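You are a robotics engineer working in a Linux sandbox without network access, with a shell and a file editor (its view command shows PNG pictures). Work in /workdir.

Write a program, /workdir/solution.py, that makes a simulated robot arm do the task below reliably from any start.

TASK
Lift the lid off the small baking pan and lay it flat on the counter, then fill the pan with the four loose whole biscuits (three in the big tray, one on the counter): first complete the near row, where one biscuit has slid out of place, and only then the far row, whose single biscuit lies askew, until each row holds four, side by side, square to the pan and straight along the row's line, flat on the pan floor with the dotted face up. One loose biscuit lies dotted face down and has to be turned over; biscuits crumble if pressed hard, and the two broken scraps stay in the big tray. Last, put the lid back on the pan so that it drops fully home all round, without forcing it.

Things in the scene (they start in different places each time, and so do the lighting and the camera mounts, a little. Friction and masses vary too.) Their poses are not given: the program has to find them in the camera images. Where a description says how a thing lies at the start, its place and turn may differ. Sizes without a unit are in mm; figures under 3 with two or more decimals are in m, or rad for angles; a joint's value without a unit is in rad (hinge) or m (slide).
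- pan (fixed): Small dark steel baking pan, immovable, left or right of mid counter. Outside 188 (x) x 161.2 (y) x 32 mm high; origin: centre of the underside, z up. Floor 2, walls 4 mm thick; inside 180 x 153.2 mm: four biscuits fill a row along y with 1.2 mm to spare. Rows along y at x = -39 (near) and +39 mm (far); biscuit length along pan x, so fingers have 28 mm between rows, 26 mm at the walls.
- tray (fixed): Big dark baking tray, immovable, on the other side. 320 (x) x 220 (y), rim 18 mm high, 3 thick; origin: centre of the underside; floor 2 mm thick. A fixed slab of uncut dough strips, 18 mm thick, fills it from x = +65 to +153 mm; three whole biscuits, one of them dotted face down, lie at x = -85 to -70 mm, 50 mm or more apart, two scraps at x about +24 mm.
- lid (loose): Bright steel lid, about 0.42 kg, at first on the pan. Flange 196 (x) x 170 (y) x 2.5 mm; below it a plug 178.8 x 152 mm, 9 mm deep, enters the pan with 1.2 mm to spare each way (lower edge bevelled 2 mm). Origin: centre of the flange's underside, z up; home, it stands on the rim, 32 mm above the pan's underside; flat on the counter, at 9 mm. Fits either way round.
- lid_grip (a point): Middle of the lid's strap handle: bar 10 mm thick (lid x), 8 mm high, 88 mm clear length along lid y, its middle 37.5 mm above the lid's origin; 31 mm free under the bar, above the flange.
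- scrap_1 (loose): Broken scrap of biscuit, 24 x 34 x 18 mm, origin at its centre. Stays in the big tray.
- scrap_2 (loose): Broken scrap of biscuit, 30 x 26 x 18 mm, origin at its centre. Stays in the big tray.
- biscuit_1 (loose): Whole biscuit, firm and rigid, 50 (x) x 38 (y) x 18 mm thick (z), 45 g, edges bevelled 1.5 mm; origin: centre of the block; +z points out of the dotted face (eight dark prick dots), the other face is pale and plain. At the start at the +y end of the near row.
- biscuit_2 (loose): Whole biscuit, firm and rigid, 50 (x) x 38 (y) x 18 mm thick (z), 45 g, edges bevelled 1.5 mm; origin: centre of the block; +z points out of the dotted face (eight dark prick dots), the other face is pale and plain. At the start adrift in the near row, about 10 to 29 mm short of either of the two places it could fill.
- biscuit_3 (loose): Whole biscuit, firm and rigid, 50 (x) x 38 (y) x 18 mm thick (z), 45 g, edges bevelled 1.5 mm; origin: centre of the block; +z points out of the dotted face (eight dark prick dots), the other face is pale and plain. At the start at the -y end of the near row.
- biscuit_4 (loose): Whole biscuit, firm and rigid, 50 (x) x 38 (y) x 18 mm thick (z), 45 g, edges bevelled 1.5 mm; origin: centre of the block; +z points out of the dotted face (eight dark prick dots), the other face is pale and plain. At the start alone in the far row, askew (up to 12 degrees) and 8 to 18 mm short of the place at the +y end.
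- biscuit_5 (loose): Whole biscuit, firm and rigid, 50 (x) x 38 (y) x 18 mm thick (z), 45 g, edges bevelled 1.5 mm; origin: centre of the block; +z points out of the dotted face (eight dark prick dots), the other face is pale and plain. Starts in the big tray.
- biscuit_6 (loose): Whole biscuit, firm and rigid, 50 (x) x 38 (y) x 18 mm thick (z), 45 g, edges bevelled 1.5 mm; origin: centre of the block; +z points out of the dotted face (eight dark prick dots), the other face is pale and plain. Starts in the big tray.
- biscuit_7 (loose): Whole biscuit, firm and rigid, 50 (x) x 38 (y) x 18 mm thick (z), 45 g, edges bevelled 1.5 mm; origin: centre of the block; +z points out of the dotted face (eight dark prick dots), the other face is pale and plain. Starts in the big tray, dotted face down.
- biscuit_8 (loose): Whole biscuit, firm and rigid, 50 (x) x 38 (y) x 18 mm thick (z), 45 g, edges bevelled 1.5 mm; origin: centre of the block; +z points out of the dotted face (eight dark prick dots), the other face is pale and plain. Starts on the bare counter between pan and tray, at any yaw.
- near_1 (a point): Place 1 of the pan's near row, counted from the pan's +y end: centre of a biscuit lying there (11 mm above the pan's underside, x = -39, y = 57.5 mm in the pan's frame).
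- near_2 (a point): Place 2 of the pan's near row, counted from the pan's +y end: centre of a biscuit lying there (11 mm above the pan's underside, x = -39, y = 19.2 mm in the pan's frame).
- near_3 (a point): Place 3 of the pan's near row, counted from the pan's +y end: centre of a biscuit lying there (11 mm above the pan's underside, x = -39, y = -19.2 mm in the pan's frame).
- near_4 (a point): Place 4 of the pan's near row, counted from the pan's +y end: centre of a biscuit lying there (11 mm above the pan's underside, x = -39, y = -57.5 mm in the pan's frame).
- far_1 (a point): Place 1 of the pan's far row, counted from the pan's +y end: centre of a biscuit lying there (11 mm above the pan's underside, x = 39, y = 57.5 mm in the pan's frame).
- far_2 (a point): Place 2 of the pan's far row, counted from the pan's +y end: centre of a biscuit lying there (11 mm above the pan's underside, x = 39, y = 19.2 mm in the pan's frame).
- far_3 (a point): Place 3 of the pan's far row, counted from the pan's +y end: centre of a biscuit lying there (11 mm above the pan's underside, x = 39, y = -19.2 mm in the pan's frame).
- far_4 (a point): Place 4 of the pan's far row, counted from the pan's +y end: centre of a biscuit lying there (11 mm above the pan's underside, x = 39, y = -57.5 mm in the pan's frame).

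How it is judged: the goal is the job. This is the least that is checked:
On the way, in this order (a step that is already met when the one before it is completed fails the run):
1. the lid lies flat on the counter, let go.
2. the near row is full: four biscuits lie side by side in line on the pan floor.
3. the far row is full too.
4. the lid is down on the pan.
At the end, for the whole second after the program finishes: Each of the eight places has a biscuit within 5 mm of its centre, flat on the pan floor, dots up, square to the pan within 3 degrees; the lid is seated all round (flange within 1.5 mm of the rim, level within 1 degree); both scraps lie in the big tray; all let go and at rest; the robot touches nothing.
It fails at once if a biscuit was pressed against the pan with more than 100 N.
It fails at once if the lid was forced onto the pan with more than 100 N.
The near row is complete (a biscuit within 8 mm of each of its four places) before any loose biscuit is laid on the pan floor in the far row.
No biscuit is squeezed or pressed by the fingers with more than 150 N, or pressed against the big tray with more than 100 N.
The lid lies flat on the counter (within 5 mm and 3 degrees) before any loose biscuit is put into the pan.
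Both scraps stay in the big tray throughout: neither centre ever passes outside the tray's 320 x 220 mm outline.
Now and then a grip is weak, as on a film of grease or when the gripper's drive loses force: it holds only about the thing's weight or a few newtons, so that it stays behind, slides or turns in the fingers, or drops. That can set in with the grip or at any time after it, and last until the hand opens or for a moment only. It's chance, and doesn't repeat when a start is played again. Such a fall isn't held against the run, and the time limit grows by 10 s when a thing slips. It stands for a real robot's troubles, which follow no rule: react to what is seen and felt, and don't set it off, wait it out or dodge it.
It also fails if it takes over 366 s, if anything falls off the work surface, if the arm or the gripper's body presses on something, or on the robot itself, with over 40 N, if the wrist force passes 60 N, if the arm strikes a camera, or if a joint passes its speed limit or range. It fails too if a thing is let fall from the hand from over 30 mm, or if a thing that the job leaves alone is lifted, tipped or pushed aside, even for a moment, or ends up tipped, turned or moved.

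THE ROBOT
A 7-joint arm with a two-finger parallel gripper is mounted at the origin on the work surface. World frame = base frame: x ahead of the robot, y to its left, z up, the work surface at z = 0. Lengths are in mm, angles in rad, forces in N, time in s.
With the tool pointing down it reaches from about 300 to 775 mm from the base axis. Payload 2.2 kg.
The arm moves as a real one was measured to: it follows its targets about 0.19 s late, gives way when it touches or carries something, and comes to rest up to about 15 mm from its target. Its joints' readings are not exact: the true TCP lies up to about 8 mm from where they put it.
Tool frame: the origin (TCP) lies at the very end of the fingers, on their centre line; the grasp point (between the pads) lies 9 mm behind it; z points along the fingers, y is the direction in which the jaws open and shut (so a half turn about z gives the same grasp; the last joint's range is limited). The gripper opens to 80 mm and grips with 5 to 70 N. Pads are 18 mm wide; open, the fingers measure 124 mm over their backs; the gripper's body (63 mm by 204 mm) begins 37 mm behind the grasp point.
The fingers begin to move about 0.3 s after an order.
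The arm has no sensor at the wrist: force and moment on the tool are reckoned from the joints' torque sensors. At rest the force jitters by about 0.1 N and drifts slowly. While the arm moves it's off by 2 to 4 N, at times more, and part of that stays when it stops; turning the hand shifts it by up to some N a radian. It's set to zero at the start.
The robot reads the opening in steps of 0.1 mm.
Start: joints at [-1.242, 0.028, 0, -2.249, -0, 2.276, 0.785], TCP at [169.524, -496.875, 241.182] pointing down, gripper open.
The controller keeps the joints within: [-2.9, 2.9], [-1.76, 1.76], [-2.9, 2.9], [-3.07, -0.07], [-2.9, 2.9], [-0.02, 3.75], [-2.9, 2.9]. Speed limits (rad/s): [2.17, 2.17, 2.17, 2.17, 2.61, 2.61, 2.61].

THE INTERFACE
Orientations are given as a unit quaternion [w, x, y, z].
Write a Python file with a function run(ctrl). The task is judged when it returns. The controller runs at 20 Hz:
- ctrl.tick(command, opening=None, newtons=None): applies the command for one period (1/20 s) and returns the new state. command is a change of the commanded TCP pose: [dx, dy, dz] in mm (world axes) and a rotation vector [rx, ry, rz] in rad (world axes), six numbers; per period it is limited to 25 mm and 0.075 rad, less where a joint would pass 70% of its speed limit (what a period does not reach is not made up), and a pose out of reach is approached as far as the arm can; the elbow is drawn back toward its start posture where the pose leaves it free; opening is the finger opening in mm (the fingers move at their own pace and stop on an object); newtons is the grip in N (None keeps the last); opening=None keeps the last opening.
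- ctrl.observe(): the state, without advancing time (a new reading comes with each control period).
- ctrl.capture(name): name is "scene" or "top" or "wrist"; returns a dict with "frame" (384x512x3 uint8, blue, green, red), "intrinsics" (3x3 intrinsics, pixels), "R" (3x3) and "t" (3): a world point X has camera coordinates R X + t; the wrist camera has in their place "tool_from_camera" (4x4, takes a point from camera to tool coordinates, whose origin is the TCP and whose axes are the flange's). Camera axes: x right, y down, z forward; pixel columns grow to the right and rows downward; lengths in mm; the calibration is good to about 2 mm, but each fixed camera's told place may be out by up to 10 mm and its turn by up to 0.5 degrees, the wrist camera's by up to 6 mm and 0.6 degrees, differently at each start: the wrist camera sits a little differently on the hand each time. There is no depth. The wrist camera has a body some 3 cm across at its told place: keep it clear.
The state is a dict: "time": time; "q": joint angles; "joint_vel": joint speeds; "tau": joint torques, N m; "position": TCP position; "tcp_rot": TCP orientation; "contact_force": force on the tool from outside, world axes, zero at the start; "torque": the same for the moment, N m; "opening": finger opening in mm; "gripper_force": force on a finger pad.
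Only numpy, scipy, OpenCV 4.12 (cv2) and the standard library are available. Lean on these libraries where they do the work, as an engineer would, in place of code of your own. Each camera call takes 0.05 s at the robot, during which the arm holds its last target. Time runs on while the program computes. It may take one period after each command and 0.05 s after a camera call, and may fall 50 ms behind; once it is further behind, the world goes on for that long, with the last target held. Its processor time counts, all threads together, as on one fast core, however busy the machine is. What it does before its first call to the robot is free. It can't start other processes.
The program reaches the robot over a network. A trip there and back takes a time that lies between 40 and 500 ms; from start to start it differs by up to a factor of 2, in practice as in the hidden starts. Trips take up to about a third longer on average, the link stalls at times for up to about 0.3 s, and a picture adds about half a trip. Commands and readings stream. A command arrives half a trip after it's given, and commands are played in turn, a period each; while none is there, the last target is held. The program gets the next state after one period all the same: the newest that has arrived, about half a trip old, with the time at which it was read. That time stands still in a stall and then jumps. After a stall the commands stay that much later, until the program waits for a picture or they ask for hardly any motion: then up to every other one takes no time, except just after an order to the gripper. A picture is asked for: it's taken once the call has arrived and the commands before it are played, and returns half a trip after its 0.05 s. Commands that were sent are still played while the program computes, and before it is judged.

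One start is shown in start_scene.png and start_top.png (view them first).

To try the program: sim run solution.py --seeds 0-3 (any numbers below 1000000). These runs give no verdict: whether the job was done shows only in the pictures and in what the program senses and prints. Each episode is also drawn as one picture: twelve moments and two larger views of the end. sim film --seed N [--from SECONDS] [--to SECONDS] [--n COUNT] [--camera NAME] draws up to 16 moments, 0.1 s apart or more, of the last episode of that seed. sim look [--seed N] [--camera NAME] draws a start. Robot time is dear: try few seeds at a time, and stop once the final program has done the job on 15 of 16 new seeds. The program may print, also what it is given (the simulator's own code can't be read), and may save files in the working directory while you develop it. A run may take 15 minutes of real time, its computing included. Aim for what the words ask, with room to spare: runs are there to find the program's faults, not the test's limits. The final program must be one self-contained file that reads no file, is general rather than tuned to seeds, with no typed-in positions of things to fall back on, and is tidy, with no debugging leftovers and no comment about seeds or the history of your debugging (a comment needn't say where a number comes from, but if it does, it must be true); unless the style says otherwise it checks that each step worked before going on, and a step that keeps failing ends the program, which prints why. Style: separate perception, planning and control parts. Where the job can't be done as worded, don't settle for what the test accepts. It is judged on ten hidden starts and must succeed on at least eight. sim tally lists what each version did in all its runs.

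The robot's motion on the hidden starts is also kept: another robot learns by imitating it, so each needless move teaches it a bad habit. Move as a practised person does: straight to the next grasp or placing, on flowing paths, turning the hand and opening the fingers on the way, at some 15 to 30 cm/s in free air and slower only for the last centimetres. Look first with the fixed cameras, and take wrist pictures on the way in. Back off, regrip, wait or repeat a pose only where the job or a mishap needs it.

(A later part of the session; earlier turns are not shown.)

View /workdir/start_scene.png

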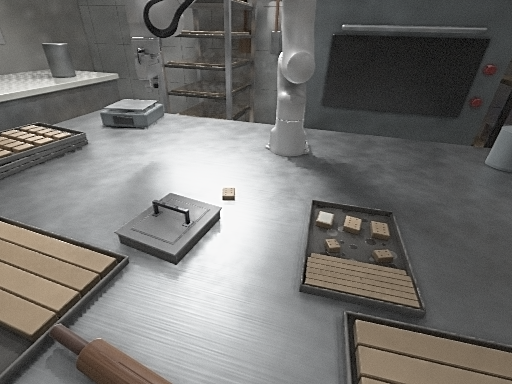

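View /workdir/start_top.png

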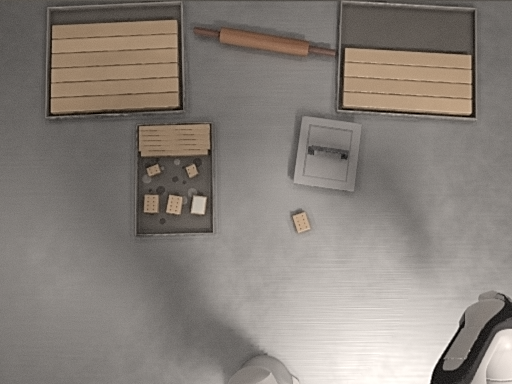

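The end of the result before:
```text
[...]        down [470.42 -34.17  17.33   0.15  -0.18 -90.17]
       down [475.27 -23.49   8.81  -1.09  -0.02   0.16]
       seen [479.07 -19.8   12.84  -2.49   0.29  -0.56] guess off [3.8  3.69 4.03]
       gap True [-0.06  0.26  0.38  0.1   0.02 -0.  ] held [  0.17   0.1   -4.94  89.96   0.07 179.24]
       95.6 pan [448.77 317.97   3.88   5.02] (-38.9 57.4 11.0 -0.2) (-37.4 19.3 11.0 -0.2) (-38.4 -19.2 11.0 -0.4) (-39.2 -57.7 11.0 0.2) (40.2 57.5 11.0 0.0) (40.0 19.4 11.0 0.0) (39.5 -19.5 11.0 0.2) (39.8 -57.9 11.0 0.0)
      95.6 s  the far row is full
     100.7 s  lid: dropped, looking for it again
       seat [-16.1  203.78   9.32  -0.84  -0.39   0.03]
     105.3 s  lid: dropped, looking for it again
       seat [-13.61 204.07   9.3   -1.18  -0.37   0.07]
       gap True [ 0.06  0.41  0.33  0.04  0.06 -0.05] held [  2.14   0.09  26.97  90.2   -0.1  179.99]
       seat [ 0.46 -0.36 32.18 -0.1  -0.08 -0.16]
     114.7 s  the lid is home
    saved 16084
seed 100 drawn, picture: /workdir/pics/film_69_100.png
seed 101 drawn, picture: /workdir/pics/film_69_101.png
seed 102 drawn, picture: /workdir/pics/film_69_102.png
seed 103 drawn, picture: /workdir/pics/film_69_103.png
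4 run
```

```bash
cd /workdir && wc -l src/*.py && cat src/a_base.py src/d_ctl.py
```

```bash
cd /workdir && cat src/e_job.py
```

```bash
cd /workdir && cat src/b_see.py
```

```bash
cd /workdir && cat src/c_plan.py; cat dev/full.py dev/rec.py dev/lib.py dev/ed.py dev/t12.py; cat dev/inject.json; cat dev/keys.txt | head -5
```

```text
  123 src/a_base.py
  457 src/b_see.py
  230 src/c_plan.py
  256 src/d_ctl.py
  468 src/e_job.py
 1534 total
"""Fill a baking pan with biscuits and close it with its lid.

Parts: geometry, perception (pictures to poses), planning (what to do, where and by which
path), control (makes the soft, sticky arm follow a path) and the job that ties them together.
Lengths are in mm, angles in rad, forces in N. A pose is a 4x4 matrix.
"""
from collections import deque
from dataclasses import dataclass
from itertools import accumulate

import cv2
import numpy as np
from scipy.ndimage import center_of_mass, convolve1d
from scipy.optimize import least_squares, linear_sum_assignment, lsq_linear
from scipy.spatial import cKDTree
from scipy.spatial.transform import Rotation

DEG = np.pi / 180

# The things, each in its own frame.
BISCUIT = np.array([50.0, 38.0, 18.0])
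DOTS = np.array([[x, y, 9.2] for y in (-8, 8) for x in (-16.5, -5.5, 5.5, 16.5)])
PALE_FACE = (22.0, 16.0)            # half sizes, like the other pairs below
PAN_OUTSIDE, PAN_INSIDE = (94.0, 80.6), (90.0, 76.6)
PAN_RIM, PAN_FLOOR = 32.0, 2.0
ROW_X = {"near": -39.0, "far": 39.0}
PLACE_Y = (57.5, 19.2, -19.2, -57.5)
TRAY, TRAY_RIM, TRAY_FLOOR, SLAB_X = (160.0, 110.0), 18.0, 2.0, (65.0, 153.0)
LID, LID_TOP, LID_PLUG = (98.0, 85.0), 2.5, 9.0
GROOVE_OUTSIDE, GROOVE_INSIDE, GROOVE_Z = (75.0, 62.0), (71.0, 58.0), 2.9
HANDLE, HANDLE_Z, HANDLE_TOP = (5.0, 52.0), 37.5, 41.5
BISCUIT_WEIGHT, LID_WEIGHT = 0.44, 3.9

# The hand, in the tool frame.
GRASP_POINT = np.array([0.0, 0.0, -9.0])
MAX_OPENING = 80.0


class Failure(Exception):
    """The job cannot go on; the message says why."""


# ======================================================================== geometry

def pose(position=(0, 0, 0), rotvec=(0, 0, 0)):
    result = np.eye(4)
    result[:3, :3] = cv2.Rodrigues(np.array(rotvec, float))[0]
    result[:3, 3] = position
    return result


def level(x, y, z, yaw=0.0):
    return pose((x, y, z), (0, 0, yaw))


def nudged(frame, step):
    """The frame moved along and turned about its own axes."""
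    return frame @ pose(step[:3], step[3:])


def apply(frame, points):
    return np.asarray(points, float) @ frame[:3, :3].T + frame[:3, 3]


def inverse(frame):
    return np.linalg.inv(frame)


def yaw_of(frame):
    return np.arctan2(frame[1, 0], frame[0, 0])


def lean_of(frame):
    """Angle between the frame's z axis and that of its parent."""
    return np.arccos(np.clip(frame[2, 2], -1, 1))


def flattened(frame):
    """The level frame at the same place and yaw."""
    return level(*frame[:3, 3], yaw_of(frame))


def facing(frame, yaw):
    """The frame or its half turn about z, whichever points closer to this yaw."""
    return frame if np.cos(yaw_of(frame) - yaw) >= 0 else frame @ level(0, 0, 0, np.pi)


def apart(first, second):
    """Horizontal distance between two frames."""
    return np.linalg.norm(first[:2, 3] - second[:2, 3])


def wrap(angle, period=np.pi):
    return (angle + period / 2) % period - period / 2


def twist(target, actual):
    """Shift and rotation vector, in world axes, that take one pose to another."""
    turn = Rotation.from_matrix(target[:3, :3] @ actual[:3, :3].T).as_rotvec()
    return np.r_[target[:3, 3] - actual[:3, 3], turn]


def displaced(frame, step):
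    """The frame moved by a twist."""
    result = pose(frame[:3, 3] + step[:3], step[3:])
    result[:3, :3] = result[:3, :3] @ frame[:3, :3]
    return result


def rectangle(half, z=0.0):
    return np.array([[sx * half[0], sy * half[1], z] for sx, sy in ((1, 1), (-1, 1), (-1, -1), (1, -1))])


def box(half):
    return np.vstack([rectangle(half, -half[2]), rectangle(half, half[2])])


def distance_outside(frame, half, points):
    """Horizontal distance of points from a level rectangle; zero within it."""
    local = (np.asarray(points)[..., :2] - frame[:2, 3]) @ frame[:2, :2]
    return np.linalg.norm(np.maximum(np.abs(local) - half[:2], 0), axis=-1)


# ======================================================================== control

START_JOINTS = np.array([-1.242, 0.028, 0.0, -2.249, 0.0, 2.276, 0.785])
JOINT_SPEED = np.array([2.17] * 4 + [2.61] * 3)
LINKS = [(0, 333, 0), (0, 0, -90), (0, 316, 90), (82.5, 0, 90), (-82.5, 384, -90), (0, 0, 90), (88, 0, 90)]
LINK_POSES = [pose(rotvec=(alpha * DEG, 0, 0)) @ pose((a, 0, d)) for a, d, alpha in LINKS]
FLANGE = (0, 0, 107)
FLANGE_TO_TOOL = level(0, 0, 219.2, -45 * DEG)
SI = np.array([1e-3] * 3 + [1.0] * 3)       # takes a twist to metres and rad


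def link_frames(joints):
    steps = [link @ level(0, 0, 0, angle) for link, angle in zip(LINK_POSES, joints)]
    return np.array(list(accumulate(steps, np.matmul)))


def point_jacobian(frames, point):
    """Speed of a point, in m/s, per unit speed of each joint."""
    return np.cross(frames[:, :3, 2], point - frames[:, :3, 3]).T * 1e-3


def kinematics(joints):
    """Tool pose, and the Jacobian in metres and rad."""
    frames = link_frames(joints)
    tool = frames[-1] @ FLANGE_TO_TOOL
    return tool, np.vstack([point_jacobian(frames, tool[:3, 3]), frames[:, :3, 2].T])


class ArmModel:
    """How the arm follows a command: damped springs pulling against inertia and dry joint friction.

    The figures (SI units) were fitted to, or checked against, recorded motions of this arm.
    """
    JOINT_STIFFNESS = np.array([40.0, 30, 50, 25, 35, 25, 10])
    FLANGE_STIFFNESS = np.array([400.0] * 3 + [15.0] * 3)
    JOINT_DAMPING = np.array([4.2, 6.1, 5.0, 5.0, 3.7, 2.2, 1.1])
    FLANGE_DAMPING = np.array([37.0] * 3 + [2.0] * 3)
    ROTOR_INERTIA = 0.08
    MASSES = [(2, (27, 39, -66), 3.2), (3, (-53, 104, 27), 3.6), (4, (-12, 41, -38), 1.1),
              (5, (60, -14, -10), 1.5), (6, (0, 0, 110), 1.4)]      # link, place on it in mm, kg
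    FRICTION = np.array([0.70, 1.07, 0.91, 0.70, 0.82, 0.73, 0.34])
    BIAS = np.array([0.18, -0.085, -0.01, 0.16, -0.035, 0.14, 0.03])
    SAG = 2.3
    POSTURE_PULL = np.array([0, 0.029, 0.033, 0.029, 0.032, 0.029, 0])

    def __init__(self, joints):
        self.joints, self.commanded = np.array(joints, float), START_JOINTS.copy()
        self.command = kinematics(self.commanded)[0]
        self.pose = self.goal = kinematics(self.joints)[0]
        self.local_bias = np.zeros(7)

    def springs(self, load, speed=np.zeros(7), acceleration=np.zeros(7)):
        """Joint stiffness matrix, and the torque that acts beside the springs and friction."""
        frames = link_frames(self.joints)
        flange = np.vstack([point_jacobian(frames, apply(frames[-1], FLANGE)), frames[:, :3, 2].T])
        stiffness = np.diag(self.JOINT_STIFFNESS) + flange.T * self.FLANGE_STIFFNESS @ flange
        damping = np.diag(self.JOINT_DAMPING) + flange.T * self.FLANGE_DAMPING @ flange
        inertia = self.ROTOR_INERTIA * np.eye(7)
        for link, place, mass in self.MASSES:
            moves = point_jacobian(frames, apply(frames[link], place)) * (np.arange(7) <= link)
            inertia += mass * moves.T @ moves
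        drag = damping @ speed + inertia @ acceleration
        lift = point_jacobian(frames, (frames[-1] @ FLANGE_TO_TOOL)[:3, 3])[2]
        return stiffness, self.BIAS + self.local_bias - (self.SAG + load) * lift - drag

    def step_to(self, goal, load, speed, acceleration):
        """The change of command that brings the model to the goal; the model takes that step."""
        reached, jacobian = kinematics(self.commanded)
        pseudo = np.linalg.pinv(jacobian)
        drift = (np.eye(7) - pseudo @ jacobian) @ (self.POSTURE_PULL * (START_JOINTS - self.commanded))
        drift += pseudo @ (twist(self.command, reached) * SI)
        stiffness, steady = self.springs(load, pseudo @ (speed * SI), pseudo @ (acceleration * SI))
        root = np.linalg.cholesky(np.linalg.inv(stiffness)).T
        motion = kinematics(self.joints)[1]
        wanted, change = twist(goal, self.pose) * SI, twist(goal, self.goal) * SI
        for _ in range(5):
            excess = max(1, np.linalg.norm(change[:3]) / 0.022, np.linalg.norm(change[3:]) / 0.068,
                         np.max(np.abs(pseudo @ change + drift) / (0.62 * PERIOD * JOINT_SPEED)))
            sent = change / excess
            commanded = self.commanded + drift + pseudo @ sent
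            torque = stiffness @ (commanded - self.joints) + steady
            friction = lsq_linear(root, root @ torque, (-self.FRICTION, self.FRICTION), method="bvls").x
            moved = root.T @ root @ (torque - friction)
            change = sent + 0.8 * (wanted - motion @ moved)
        self.local_bias *= np.exp(-np.linalg.norm(moved) / 0.4)
        self.joints, self.commanded, self.goal = self.joints + moved, commanded, goal
        self.command, self.pose = displaced(self.command, sent / SI), kinematics(self.joints)[0]
        return sent / SI

    def rest_at(self, joints, load):
        """Take over the joints of the arm at rest in free air."""
        tool, jacobian = kinematics(joints)
        swivel = np.linalg.svd(jacobian)[2][-1]
        self.commanded = self.commanded + swivel * (swivel @ (joints - self.joints))
        reached, at_command = kinematics(self.commanded)
        self.commanded += np.linalg.pinv(at_command) @ (twist(self.command, reached) * SI)
        self.joints, self.pose, self.goal = np.array(joints, float), tool, tool
        stiffness, steady = self.springs(load)
        torque = stiffness @ (self.commanded - self.joints) + steady
        self.local_bias -= torque - np.clip(torque, -self.FRICTION, self.FRICTION)


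class Dropped(Exception):
    """The fingers have lost what they held; carries the waypoint at which that was felt."""


class Blocked(Exception):
    """The hand has run into something."""


class Arm:
    """Moves the hand along waypoints (see hand_pose) and works the gripper."""
    FORCE_LIMIT = 28.0

    def __init__(self, ctrl):
        self.ctrl, self.state = ctrl, ctrl.observe()
        self.model = ArmModel(self.state["q"])
        self.point = waypoint(self.measured())
        self.error = np.zeros(6)                        # measured pose less the model's
        self.trail = deque([np.zeros(6)] * 24, 24)      # the model's latest steps, newest first
        self.readings = deque([self.state], 30)         # distinct states, newest last
        self.load, self.held_width = 0.0, None

    def measured(self):
        turn = Rotation.from_quat(self.state["tcp_rot"], scalar_first=True)
        return pose(self.state["position"], turn.as_rotvec())

    def earlier(self, seconds):
        """The newest reading that is at least this much older than the current one."""
        old = [state for state in self.readings if state["time"] <= self.state["time"] - seconds]
        return old[-1] if old else self.readings[0]

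    def tick(self, point, learn=False, speed=np.zeros(6), acceleration=np.zeros(6), **grip):
        self.point, before = point, self.model.pose
        command = self.model.step_to(displaced(hand_pose(point), -self.error), self.load, speed, acceleration)
        self.state = self.ctrl.tick(command, **grip)
        self.trail.appendleft(twist(self.model.pose, before))
        if self.state["time"] > self.readings[-1]["time"]:
            self.readings.append(self.state)
            if learn:
                self.learn_error()

    def learn_error(self):
        """Compare the reading, whose age is not known, with the nearest point of the model's recent path."""
        scale = np.array([1, 1, 1, 100, 100, 100])
        steps = np.array(self.trail)
        if np.linalg.norm(steps[:14] * scale, axis=1).max() > 2.5:
            self.error *= 0.9
            return
        ago = np.arange(3, 16, 0.1)
        behind = np.array([np.interp(ago, np.arange(len(steps)), axis) for axis in np.cumsum(steps, axis=0).T]).T
        misses = twist(self.measured(), self.model.pose) + behind - self.error
        miss = misses[np.argmin(np.linalg.norm(misses * scale, axis=1))]
        self.error = np.clip(self.error + 0.15 * miss, -4 / scale, 4 / scale)

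    def follow(self, *legs, free_legs=np.inf, opening=None, opening_leg=0, closing=None, until=None):
        """Run through legs (waypoint, speed) without a stop; True if cut short by until.

        Only the first free_legs are sure to touch nothing. The opening is ordered as its leg begins;
        the closing (opening, newtons) so that the fingers start as the hand arrives.
        """
        points, leg_of = timed_path(self.point, legs)
        orders = {int(np.argmax(leg_of >= opening_leg)): {"opening": opening}}
        if closing:
            orders[len(points) - 6] = {"opening": closing[0], "newtons": closing[1]}
        poses = [hand_pose(point) for point in (self.point, *points, points[-1])]
        steps = np.array([twist(after, before) for before, after in zip(poses, poses[1:])])
        speeds, accelerations = (steps[1:] + steps[:-1]) / (2 * PERIOD), np.diff(steps, axis=0) / PERIOD ** 2
        unloaded = np.array(self.state["contact_force"])
        for k, (point, leg) in enumerate(zip(points, leg_of)):
            step = point - self.point
            for _ in range(3):      # a point is repeated while a speed limit holds the arm back
                self.tick(point, leg < free_legs, speeds[k], accelerations[k], **orders.pop(k, {}))
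                if np.linalg.norm(self.model.pose[:3, 3] - self.model.goal[:3, 3]) < 4:
                    break
            self.check_hold(step)
            if np.linalg.norm(self.state["contact_force"] - unloaded) > self.FORCE_LIMIT:
                self.give_way()
                raise Blocked
            if until and leg == len(legs) - 1 and until():
                return True
        return False

    def check_hold(self, step):
        if self.held_width and self.state["opening"] < self.held_width - 4:
            where = waypoint(self.measured())
            self.held_width, self.load = None, 0.0
            for share in (0.8, 0.6, 0.4, 0.2):
                self.tick(self.point + share * step)
            raise Dropped(where)

    def give_way(self):
        """Stop pressing: ease the target back to where the hand is."""
        for point in np.linspace(self.point, waypoint(self.measured()), 5)[1:]:
            self.tick(point)

    def hold(self, seconds, until=None):
        """Stay put for so long or until the condition holds; True if it came to hold."""
        for _ in range(round(seconds / PERIOD)):
            if until and until():
                return True
            self.tick(self.point)
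            self.check_hold(np.zeros(6))
        return False

    def height_above(self, point):
        return waypoint(self.measured())[2] - point[2]

    def touch_down(self, legs, point):
        """Run through legs, then lower what is held until it rests, which is expected at this waypoint."""
        def resting():
            sunk = self.earlier(0.12)["position"][2] - self.state["position"][2]
            pressed = self.state["contact_force"][2] - self.earlier(0.4)["contact_force"][2]
            return self.height_above(point) < 8 and sunk < 0.5 and pressed > 2.5

        legs = [*legs, (raised(point, 6), NEAR), (raised(point, -15), 20.0)]
        if not self.follow(*legs, free_legs=0, until=resting):
            self.hold(0.6, until=resting)

    def grip(self, legs, opening, width, newtons, weight):
        """Run through legs and close on something of this width; False if that is not what the fingers find."""
        def closed():
            now = self.state["opening"]
            return now < width + 4.5 and abs(now - self.earlier(0.04)["opening"]) < 0.25

        self.follow(*legs, opening=opening, closing=(width - 9, newtons))
        if not self.hold(2.0, until=closed) or self.state["opening"] < width - 2.5:
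            return False
        self.held_width, self.load = width, weight
        return True

    def release(self, opening):
        """Open the fingers; commands are played in turn, so the next move sets off as they let go."""
        self.held_width, self.load = None, 0.0
        self.tick(self.point, opening=opening)
        start = self.point
        for z in np.linspace(start[2], max(start[2], waypoint(self.measured())[2] - 1), 5)[1:]:
            self.tick(at_height(start, z))

    def picture(self):
        """A wrist picture from the arm at rest in free air, and the tool pose it was taken from."""
        self.hold(0.1)
        for _ in range(2):
            shot = self.ctrl.capture("wrist")
            self.state = self.ctrl.observe()
            speed = np.linalg.norm(kinematics(self.state["q"])[1][:3] @ self.state["joint_vel"]) * 1e3
            if speed < 6:
                break
        self.readings.append(self.state)
        self.check_hold(np.zeros(6))
        self.model.rest_at(self.state["q"], self.load)
        self.point, self.error = waypoint(self.model.pose), np.zeros(6)
        self.trail.extend([np.zeros(6)] * len(self.trail))
        return shot, self.measured()
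```

```text
# ======================================================================== the job

BISCUIT_GRIP, LID_GRIP = 22.0, 55.0             # N
OPEN_FOR_LID, OPEN_LOOSE, OPEN_IN_PAN = 36.0, 68.0, 58.0
ATTEMPTS = 5


class Missed(Exception):
    """A grasp or a look did not find what it was after."""


class Job:
    """Runs the steps and keeps what is known of the scene, in the frame of the arm's own readings."""

    def __init__(self, ctrl):
        self.ctrl, self.arm = ctrl, Arm(ctrl)
        self.mount = self.lid = self.pan = self.tray = self.lid_place = None
        self.loose = []         # biscuits still to be put in, the next one first
        self.packed = []        # biscuits in the pan, in its frame
        self.held = None        # what the fingers hold, in the tool frame

    def run(self):
        self.look_around()
        self.open_pan()
        self.survey()
        for row in ROW_X:
            self.fill(row)
        self.close_pan()

    def report(self, text):
        print(f"{self.arm.state['time']:6.1f} s  {text}")

    # ------------------------------------------------------------ looking

    def look(self):
        shot, tool = self.arm.picture()
        return wrist_view(shot, tool, self.mount, self.arm.state["opening"])

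    def clearing(self, goal, height):
        """The z for this height above the counter, or more if the way to the goal passes the lid's handle."""
        way = np.linspace(self.arm.point[:2], goal[:2], 20)
        past_handle = distance_outside(self.lid, HANDLE, way).min() < 80
        return self.pan[2, 3] + (max(height, CRUISE + 24) if past_handle else height)

    def travel(self, goal, speed=FAST, opening=None, height=CRUISE):
        legs = route(self.arm.point, goal, self.clearing(goal, height), speed)
        self.arm.follow(*legs, opening=opening, opening_leg=1)

    def look_around(self):
        """Find everything roughly from above, then the lid exactly on the way to it."""
        top = fixed_view(self.ctrl.capture("top"))
        self.mount, share = calibrate_mount(self.ctrl.capture("wrist"), self.arm.state["opening"])
        if share < 0.3:
            raise Failure("the wrist camera does not see the fingertips")
        zone = level(530, 0, 0)     # the middle of what the arm reaches
        rough, score = search_lid(top, zone @ level(0, 0, PAN_RIM), (180, 440), np.arange(-30, 30.1, 4) * DEG)
        tray = search_tray(top, zone, (160, 440))
        if score < 0.6 or tray is None:
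            raise Failure("the top camera does not show both the lid and the tray")
        loose = search_loose_biscuits(top, tray, rough)
        if len(loose) < 4:
            raise Failure(f"the top camera shows only {len(loose)} loose biscuits")

        self.arm.follow(*round_the_base(self.arm.point, over(rough, y=-10, z=115)), opening=OPEN_FOR_LID)
        view = self.look()
        lid = find_lid(view, rough, 40, 6 * DEG)
        if lid is None:
            raise Failure("the wrist camera does not find the lid")
        mount, self.mount = self.mount, levelled_mount(self.mount, view.tool, lid)
        self.lid = flattened(view.tool @ self.mount @ inverse(view.tool @ mount) @ lid)
        self.pan = self.lid @ level(0, 0, -PAN_RIM)
        to_arm = pose(self.lid[:3, 3] - rough[:3, 3])
        self.tray = to_arm @ tray
        self.loose = [to_arm @ b for b in sorted(loose, key=lambda b: (dots_down(b), apart(b, rough)))]
        self.lid_place = lid_site(self.pan, self.tray, self.obstacles(lid=False))

    def obstacles(self, lid=True):
        things = [Obstacle(self.pan, (97, 84), PAN_RIM), Obstacle(self.tray, (166, 116), 20)]
        things += [Obstacle(flattened(biscuit), (34, 34), 38) for biscuit in self.loose
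                   if distance_outside(self.tray, TRAY, biscuit[:2, 3]) > 0]
        return things + lid * [Obstacle(self.lid, LID, 12), Obstacle(self.lid, (12, 58), LID_PLUG + HANDLE_TOP)]

    def over_pan(self, thing):
        return distance_outside(self.pan, PAN_OUTSIDE, thing[:2, 3]) == 0

    def survey(self):
        """Look into the pan from above and note its pose and its biscuits."""
        self.travel(over(self.pan, -5, -28, 110), opening=OPEN_IN_PAN, height=58)
        view = self.look()
        pan = fit_pan(view, self.pan)
        if pan is not None:
            self.pan = pan
        dots, plane = find_dots(view), self.pan @ level(0, 0, LYING_Z + DOTS[0, 2])
        seen = dotted_biscuits(view, dots, plane)
        rest = dots_off(view, dots, seen)
        rest = rest[distance_outside(np.eye(4), PAN_OUTSIDE, view.cast(rest, plane)) < 15]
        if len(rest) >= 6:
            seen += leaning_biscuits(view, rest, plane)
        found = [self.in_pan(view, biscuit) for biscuit in seen if self.over_pan(biscuit)]
        covered = [old for old in self.packed if on_pan_floor(old)
                   and all(np.linalg.norm(old[:3, 3] - new[:3, 3]) > 16 for new in found)]
        self.packed = found + covered

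    def in_pan(self, view, biscuit):
        """A seen biscuit's pose in the pan's frame; the floor's height sharpens it if it lies there."""
        if on_pan_floor(inverse(self.pan) @ biscuit):
            biscuit = laid_level(view, biscuit, self.pan[2, 3] + LYING_Z)
        return facing(inverse(self.pan) @ biscuit, 0)

    def all_accounted_for(self):
        return len(self.packed) + len(self.loose) >= len(ROW_X) * len(PLACE_Y)

    def recognise(self, view, guess, within):
        """The biscuit nearest a guess, whichever way up it is; None if there is none."""
        dots = find_dots(view)
        plane = level(*guess[:2, 3], self.pan[2, 3] + BISCUIT[2])
        others = [self.pan @ b for b in self.packed] + self.loose

        def nearest(found):
            found = [b for b in found if b is not None and apart(b, guess) < within
                     and all(np.linalg.norm(b[:3, 3] - other[:3, 3]) > 14 for other in others)]
            return min(found, key=lambda b: apart(b, guess), default=None)

        def by_outline():
            ignore = view.outline(apply(self.tray, box((85, 115, 20)) + (80, 0, 0)))
            for other in others:
                ignore |= view.outline(apply(other, box(BISCUIT / 2 + 3)))
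            return biscuit_shapes(view, self.pan[2, 3], ignore)

        for finder in (lambda: dotted_biscuits(view, dots, plane),
                       lambda: [pale_biscuit(view, plane @ level(0, 0, -BISCUIT[2] / 2), min(within, 90))],
                       lambda: leaning_biscuits(view, dots, plane), by_outline):
            biscuit = nearest(finder())
            if biscuit is not None:
                return biscuit
        return None

    def seek(self, point):
        """Find a biscuit that was lost about here and note where it is."""
        guess = level(*point[:2], self.pan[2, 3], yaw_of(self.pan))
        for height, within in ((125, 100), (210, 220)):
            self.travel(over(guess, y=-25, z=height), opening=MAX_OPENING)
            view = self.look()
            biscuit = self.recognise(view, guess, within)
            if biscuit is None:
                continue
            if self.over_pan(biscuit) and dots_up(biscuit):
                self.packed.append(self.in_pan(view, biscuit))
            else:
                self.loose.insert(0, biscuit)
            return
        raise Failure("a biscuit was lost and cannot be found")

    # ------------------------------------------------------------ the lid

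    def take_lid(self):
        self.lid = handy(self.lid)
        grasp = over(self.lid, z=HANDLE_Z - 1)
        legs = [(raised(grasp, 20), NEAR), (grasp, CLOSE)]
        if not self.arm.grip(legs, OPEN_FOR_LID, 2 * HANDLE[0], LID_GRIP, LID_WEIGHT):
            raise Missed
        self.held = as_gripped(self.arm.measured(), self.lid, 0)

    def lid_route(self, goal):
        """Legs that lift the lid straight out and carry it level, well above the rim, to above the goal."""
        height = self.pan[2, 3] + PAN_RIM + LID_PLUG + HANDLE_Z + 18
        start = self.arm.point
        return [(raised(start, 10), CLOSE), (np.r_[start[:2], max(height, start[2] + 20), start[3], 0, 0], NEAR),
                (at_height(goal, height), CARRY)]

    def find_lid(self, guess, within, turn):
        """Go above where the lid should be and note where it is."""
        guess = handy(flattened(guess))
        for height in (115, 190):
            self.travel(over(guess, y=-10, z=height), opening=OPEN_FOR_LID, height=100)
            lid = find_lid(self.look(), guess, within, turn)
            if lid is not None:
                self.lid = lid
                return
            within, turn = 110, 45 * DEG
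        raise Failure("the lid cannot be found")

    def recover_lid(self, mishap):
        """Let go, if need be, and find the lid again after a mishap."""
        self.report(f"lid: {type(mishap).__name__.lower()}, looking for it again")
        point = mishap.args[0] if mishap.args else self.arm.point
        self.arm.release(OPEN_FOR_LID)
        guess = level(*point[:2], self.pan[2, 3], point[3] - np.pi / 2)
        self.find_lid(guess @ level(0, 0, PAN_RIM if self.over_pan(guess) else LID_PLUG), 60, 15 * DEG)

    def lid_on_counter(self):
        outline = apply(self.lid, ring(LID, 0, 0, 15)[:, :3])
        return (lean_of(self.lid) < 1.8 * DEG and abs(self.lid[2, 3] - self.pan[2, 3] - LID_PLUG) < 6
                and distance_outside(self.pan, PAN_OUTSIDE, outline).min() > 12)

    def open_pan(self):
        for _ in range(ATTEMPTS):
            try:
                self.take_lid()
                down = over(self.lid_place, z=LID_PLUG + HANDLE_Z - 1)
                self.arm.touch_down(self.lid_route(down), down)
                self.lid = flattened(self.arm.measured() @ self.held)
                self.arm.release(OPEN_FOR_LID)
                if not self.lid_on_counter():
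                    raise Missed
            except (Dropped, Blocked, Missed) as mishap:
                self.recover_lid(mishap)
            if self.lid_on_counter():
                self.report("the lid lies on the counter")
                return
        raise Failure("the lid could not be laid on the counter")

    def lid_is_home(self):
        seat = facing(inverse(self.pan) @ self.lid, 0)
        return np.abs(seat[:3, 3] - (0, 0, PAN_RIM)).max() < 2.2 and lean_of(seat) < 0.8 * DEG

    def seat_lid(self):
        """Carry the lid over the pan and lower it in, aiming by how it hangs in the fingers."""
        seat = self.pan @ level(0, 0, PAN_RIM)
        hover = raised(waypoint(facing(seat, yaw_of(self.lid)) @ inverse(self.held)), LID_PLUG + 11)
        legs = self.lid_route(hover)
        for nudge in ((0, 0), (0, 0), (1.5, 1.5), (-1.5, -1.5), (1.5, -1.5), (-1.5, 1.5)):
            self.arm.follow(*legs, (hover, CLOSE), free_legs=0)
            view = self.look()
            lid = find_lid(view, view.tool @ self.held, 10, 0)
            if lid is None:
                raise Missed
            self.held = inverse(view.tool) @ lid
            home = waypoint(facing(seat, yaw_of(lid)) @ level(*nudge, 0) @ inverse(self.held))
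            if self.lower_into_gap(home, LID_PLUG):
                self.arm.release(OPEN_FOR_LID)
                return
            self.report("the lid caught on the rim")
            legs, hover = [], raised(home, LID_PLUG + 11)
        raise Failure("the lid does not drop into the pan")

    def close_pan(self):
        self.find_lid(self.lid, 15, 3 * DEG)
        for _ in range(ATTEMPTS):
            try:
                self.take_lid()
                self.seat_lid()
                self.arm.follow((raised(self.arm.point, 55), NEAR))
                lid = find_lid(self.look(), self.pan @ level(0, 0, PAN_RIM), 10, 0)
                if lid is None:
                    raise Missed
                self.lid = lid
            except (Dropped, Blocked, Missed) as mishap:
                self.recover_lid(mishap)
            if self.lid_is_home():
                self.report("the lid is home")
                return
        raise Failure("the lid could not be seated")

    # ------------------------------------------------------------ biscuits outside the pan

    def opening_for(self, biscuit):
        """The fingers open less in the pan and close beside the walls of pan and tray."""
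        centre = biscuit[:2, 3]
        cramped = distance_outside(self.pan, PAN_OUTSIDE, centre) < 62 or 0 < distance_outside(self.tray, TRAY, centre) < 58
        return OPEN_IN_PAN if cramped else OPEN_LOOSE

    def pinch(self, biscuit, grasp):
        """Bring the open fingers down to a grasp and close them on the biscuit."""
        above = raised(grasp, np.clip(self.arm.point[2] - grasp[2], 0, 26))
        opening = self.opening_for(biscuit)
        _, width, _ = pinch_of(biscuit)
        if not self.arm.grip([(above, NEAR), (grasp, CLOSE)], opening, width, BISCUIT_GRIP, BISCUIT_WEIGHT):
            raise Missed
        self.held = as_gripped(self.arm.measured(), biscuit, 0 if width == BISCUIT[0] else 1)
        self.held[1, 3] = 0

    def top_grasp(self, biscuit):
        """Grasp from straight above; in the pan it keeps the fingers' backs off the wall."""
        frame, _, height = pinch_of(biscuit)
        x = (inverse(self.pan) @ biscuit)[0, 3]
        inward = -np.sign(x) * np.clip(abs(x) - ROW_X["far"] + 0.5, 0, 2.5) * self.over_pan(biscuit)
        return over(frame, x=inward, z=4 if dots_up(biscuit) or dots_down(biscuit) else height / 2 - 8)

    def set_down(self, site, tilt):
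        """Put the held biscuit on the counter with the hand at this tilt; returns its pose there."""
        down = over(site, tilt=tilt)
        down = raised(down, site[2, 3] - lowest(hand_pose(down), self.held))
        near = np.linalg.norm(down[:2] - self.arm.point[:2]) < 25
        height = max(down[2], self.arm.point[2]) + 10 if near else self.clearing(down, CRUISE + 8)
        legs = [(at_height(self.arm.point, height), CLOSE if near else NEAR), (at_height(down, height), CARRY)]
        self.arm.touch_down(legs, down)
        biscuit = self.arm.measured() @ self.held
        self.arm.release(OPEN_LOOSE)
        return biscuit

    def stand_up(self, biscuit):
        """First quarter turn: from dots down to standing on a long edge at a free place."""
        frame, _, _ = pinch_of(biscuit)
        site = turning_site(biscuit, self.pan, self.obstacles())
        self.pinch(biscuit, over(frame, y=7, z=6, tilt=FIRST_TILT))
        return self.set_down(site, FIRST_TILT + QUARTER)

    def lay_flat(self, biscuit, dots_expected):
        """Second quarter turn: swing the open hand over the standing biscuit and lay it down."""
        frame, _, height = pinch_of(biscuit)
        swung = at_height(over(frame, y=6, tilt=SECOND_TILT), self.pan[2, 3] + height - 8)
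        self.arm.follow((swung, NEAR), opening=OPEN_LOOSE)
        view = self.look()
        upright = frame @ pose((0, DOTS[0, 2], 0), (-np.pi / 2, 0, 0))
        seen = [b for b in dotted_biscuits(view, find_dots(view), upright) if apart(b, biscuit) < 20]
        if seen:
            biscuit = seen[0]
            frame, _, height = pinch_of(biscuit)
        elif dots_expected:
            raise Missed
        self.pinch(biscuit, over(frame, y=6, z=height / 2 - 14, tilt=SECOND_TILT))
        return self.set_down(frame @ level(0, 0, -height / 2), SECOND_TILT + QUARTER)

    def set_aside(self, biscuit):
        """Put the held biscuit, now at this pose, down squarely at a free place and note it as loose."""
        site = turning_site(biscuit, self.pan, self.obstacles())
        up = inverse(self.arm.measured())[:3, :3] @ biscuit[:3, 2]
        tilt = wrap(np.arctan2(up[0], -up[2]), QUARTER)
        self.loose.insert(0, self.set_down(site, np.clip(tilt, SECOND_TILT, 45 * DEG)))

    def approach(self, guess):
        """Go towards a loose biscuit and take a picture on the way in; returns the biscuit as seen."""
        frame, _, _ = pinch_of(guess)
        tilt = FIRST_TILT if dots_down(guess) and not self.over_pan(guess) else 0.0
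        if np.linalg.norm(self.arm.point[:2] - guess[:2, 3]) < 15 and self.arm.point[2] < guess[2, 3] + 15:
            self.arm.follow((raised(self.arm.point, 3), CLOSE), (over(frame, z=20, tilt=tilt), CLOSE))
        else:
            self.travel(over(frame, z=55, tilt=tilt), opening=self.opening_for(guess))
        biscuit = self.recognise(self.look(), guess, 28)
        if biscuit is None:
            raise Missed
        return biscuit

    def fetch(self):
        """Take a loose biscuit, dots up, turning it over first if need be."""
        if not self.loose:
            raise Failure("no loose biscuit is left for the row")
        biscuit = self.loose.pop(0)
        for _ in range(ATTEMPTS):
            biscuit = self.approach(biscuit)
            frame, _, _ = pinch_of(biscuit)
            if dots_up(biscuit):
                self.pinch(biscuit, self.top_grasp(biscuit))
                return
            if dots_down(biscuit) and not self.over_pan(biscuit):
                biscuit = self.lay_flat(self.stand_up(biscuit), dots_expected=True)
            elif not dots_down(biscuit) and can_turn_at(frame[None, :2, 3], yaw_of(frame), self.obstacles(), 5)[0]:
                biscuit = self.lay_flat(biscuit, dots_expected=False)
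            else:
                self.pinch(biscuit, self.top_grasp(biscuit))
                biscuit = self.set_down(turning_site(biscuit, self.pan, self.obstacles()), 0.0)
        raise Failure("a biscuit could not be turned dots up")

    # ------------------------------------------------------------ biscuits in the pan

    def lower_into_gap(self, home, depth):
        """Lower what is held into a close fit of this depth; False if it catches on the way."""
        mouth = raised(home, depth)
        lined_up = at_height(home, max(self.arm.point[2] - 3, mouth[2] + 4))
        self.arm.follow((lined_up, 20.0), (raised(mouth, 1), 14.0), (raised(home, -1.5), SLOW), free_legs=2)
        return self.arm.hold(1.0, until=lambda: self.arm.height_above(home) < 1.3)

    def pushing_home(self, home, pack):
        """Legs that end a move just short of a place and push the biscuit snug along the row."""
        along = np.r_[pack * self.pan[:3, 1], 0, 0, 0]
        return [(raised(home, 1.5) - 3 * along, CLOSE), (raised(home, 0.3) + 2 * along, 16.0)]

    def shift(self, step):
        """Slide a biscuit that lies in its row to its place."""
        biscuit = self.pan @ step.shift
        self.pinch(biscuit, self.top_grasp(biscuit))
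        self.packed = [b for b in self.packed if b is not step.shift]
        home = waypoint(facing(self.pan @ step.place, yaw_of(biscuit)) @ inverse(self.held))
        self.arm.follow((raised(self.arm.point, 1.5), SLOW), *self.pushing_home(home, step.pack), free_legs=0)
        self.arm.release(OPEN_IN_PAN)

    def put_in(self, step):
        """Carry the held biscuit to its place, aiming by a picture from just above it."""
        along = np.r_[step.pack * self.pan[:3, 1], 0, 0, 0]
        self.held = inverse(hand_pose(self.arm.point)) @ facing(hand_pose(self.arm.point) @ self.held,
                                                                self.arm.point[3] - np.pi / 2)
        home = waypoint(self.pan @ step.place @ inverse(self.held))
        self.travel(raised(home, PAN_RIM + 2) - 4 * along, CARRY)
        for nudge in (0, 0, 0.9, -0.9):
            view = self.look()
            dots = find_dots(view)
            biscuit = held_biscuit(view, dots, view.tool @ self.held)
            if biscuit is not None:
                biscuit = laid_level(view, biscuit) if lean_of(biscuit) < 3 * DEG else biscuit
                self.held = inverse(view.tool) @ biscuit
            home = waypoint(self.pan_by_biscuits(view, dots) @ step.place @ level(0, nudge, 0) @ inverse(self.held))
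            if biscuit is None or abs(home[4]) > 15 * DEG or abs(home[5]) > 4 * DEG or abs(self.held[0, 3]) > 12:
                self.report("the biscuit has turned in the fingers, setting it down")
                self.set_aside(view.tool @ self.held)
                return False
            home = raised(home, self.pan[2, 3] + PAN_FLOOR - lowest(hand_pose(home), self.held))
            if step.pack:
                lined_up = at_height(home, self.arm.point[2] - 4) - 4 * along
                self.arm.follow((lined_up, CLOSE), *self.pushing_home(home, step.pack), free_legs=1)
                break
            if self.lower_into_gap(home, BISCUIT[2]):
                break
            self.report("the biscuit caught on its neighbours")
            self.arm.follow((raised(home, PAN_RIM), CLOSE), free_legs=0)
        else:
            raise Failure("a biscuit does not go into the gap in its row")
        self.arm.release(OPEN_IN_PAN)
        return True

    def pan_by_biscuits(self, view, dots):
        """The pan's pose in a close picture, by the biscuits known to lie in it."""
        z = self.pan[2, 3] + LYING_Z
        seen = [laid_level(view, b, z) for b in dotted_biscuits(view, dots, self.pan @ level(0, 0, LYING_Z + DOTS[0, 2]))
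                if abs(b[2, 3] - z) < 2.5]
        shifts = [b[:3, 3] - (self.pan @ old)[:3, 3] for b in seen for old in self.packed if apart(b, self.pan @ old) < 3]
        return pose(np.median(shifts, axis=0)) @ self.pan if shifts else self.pan

    def carry_out(self, step):
        """Do one step for a row and look at what came of it."""
        if step.shift is not None:
            self.shift(step)
        else:
            if step.stray is not None:
                self.packed = [b for b in self.packed if b is not step.stray]
                self.pinch(self.pan @ step.stray, self.top_grasp(self.pan @ step.stray))
            else:
                self.fetch()
            if not self.put_in(step):
                return
        self.survey()

    def fill(self, row):
        last_at = self.pan[:3, 3]
        for _ in range(4 + 2 * ATTEMPTS):
            try:
                if not self.all_accounted_for():
                    self.seek(last_at)
                step = next_step(self.packed, row)
                if step is None:
                    self.report(f"the {row} row is full")
                    return
                self.carry_out(step)
                last_at = (self.pan @ step.place)[:3, 3]
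            except (Dropped, Blocked, Missed) as mishap:
                last_at = self.recover_biscuit(mishap)
        raise Failure(f"the {row} row could not be completed")

    def recover_biscuit(self, mishap):
        """Let go after a mishap and look into the pan if it happened there; returns where that was."""
        self.report(f"biscuit: {type(mishap).__name__.lower()}, looking for it again")
        point = mishap.args[0] if mishap.args else self.arm.point
        near_pan = distance_outside(self.pan, PAN_OUTSIDE, point[:2]) < 15
        self.arm.release(OPEN_IN_PAN if near_pan else OPEN_LOOSE)
        if near_pan:
            self.survey()
        return point


def run(ctrl):
    job = Job(ctrl)
    try:
        job.run()
    except Failure as failure:
        job.report(f"stopped: {failure}")
    except Blocked:
        job.report("stopped: the hand ran into something")
    job.arm.hold(0.3)
```

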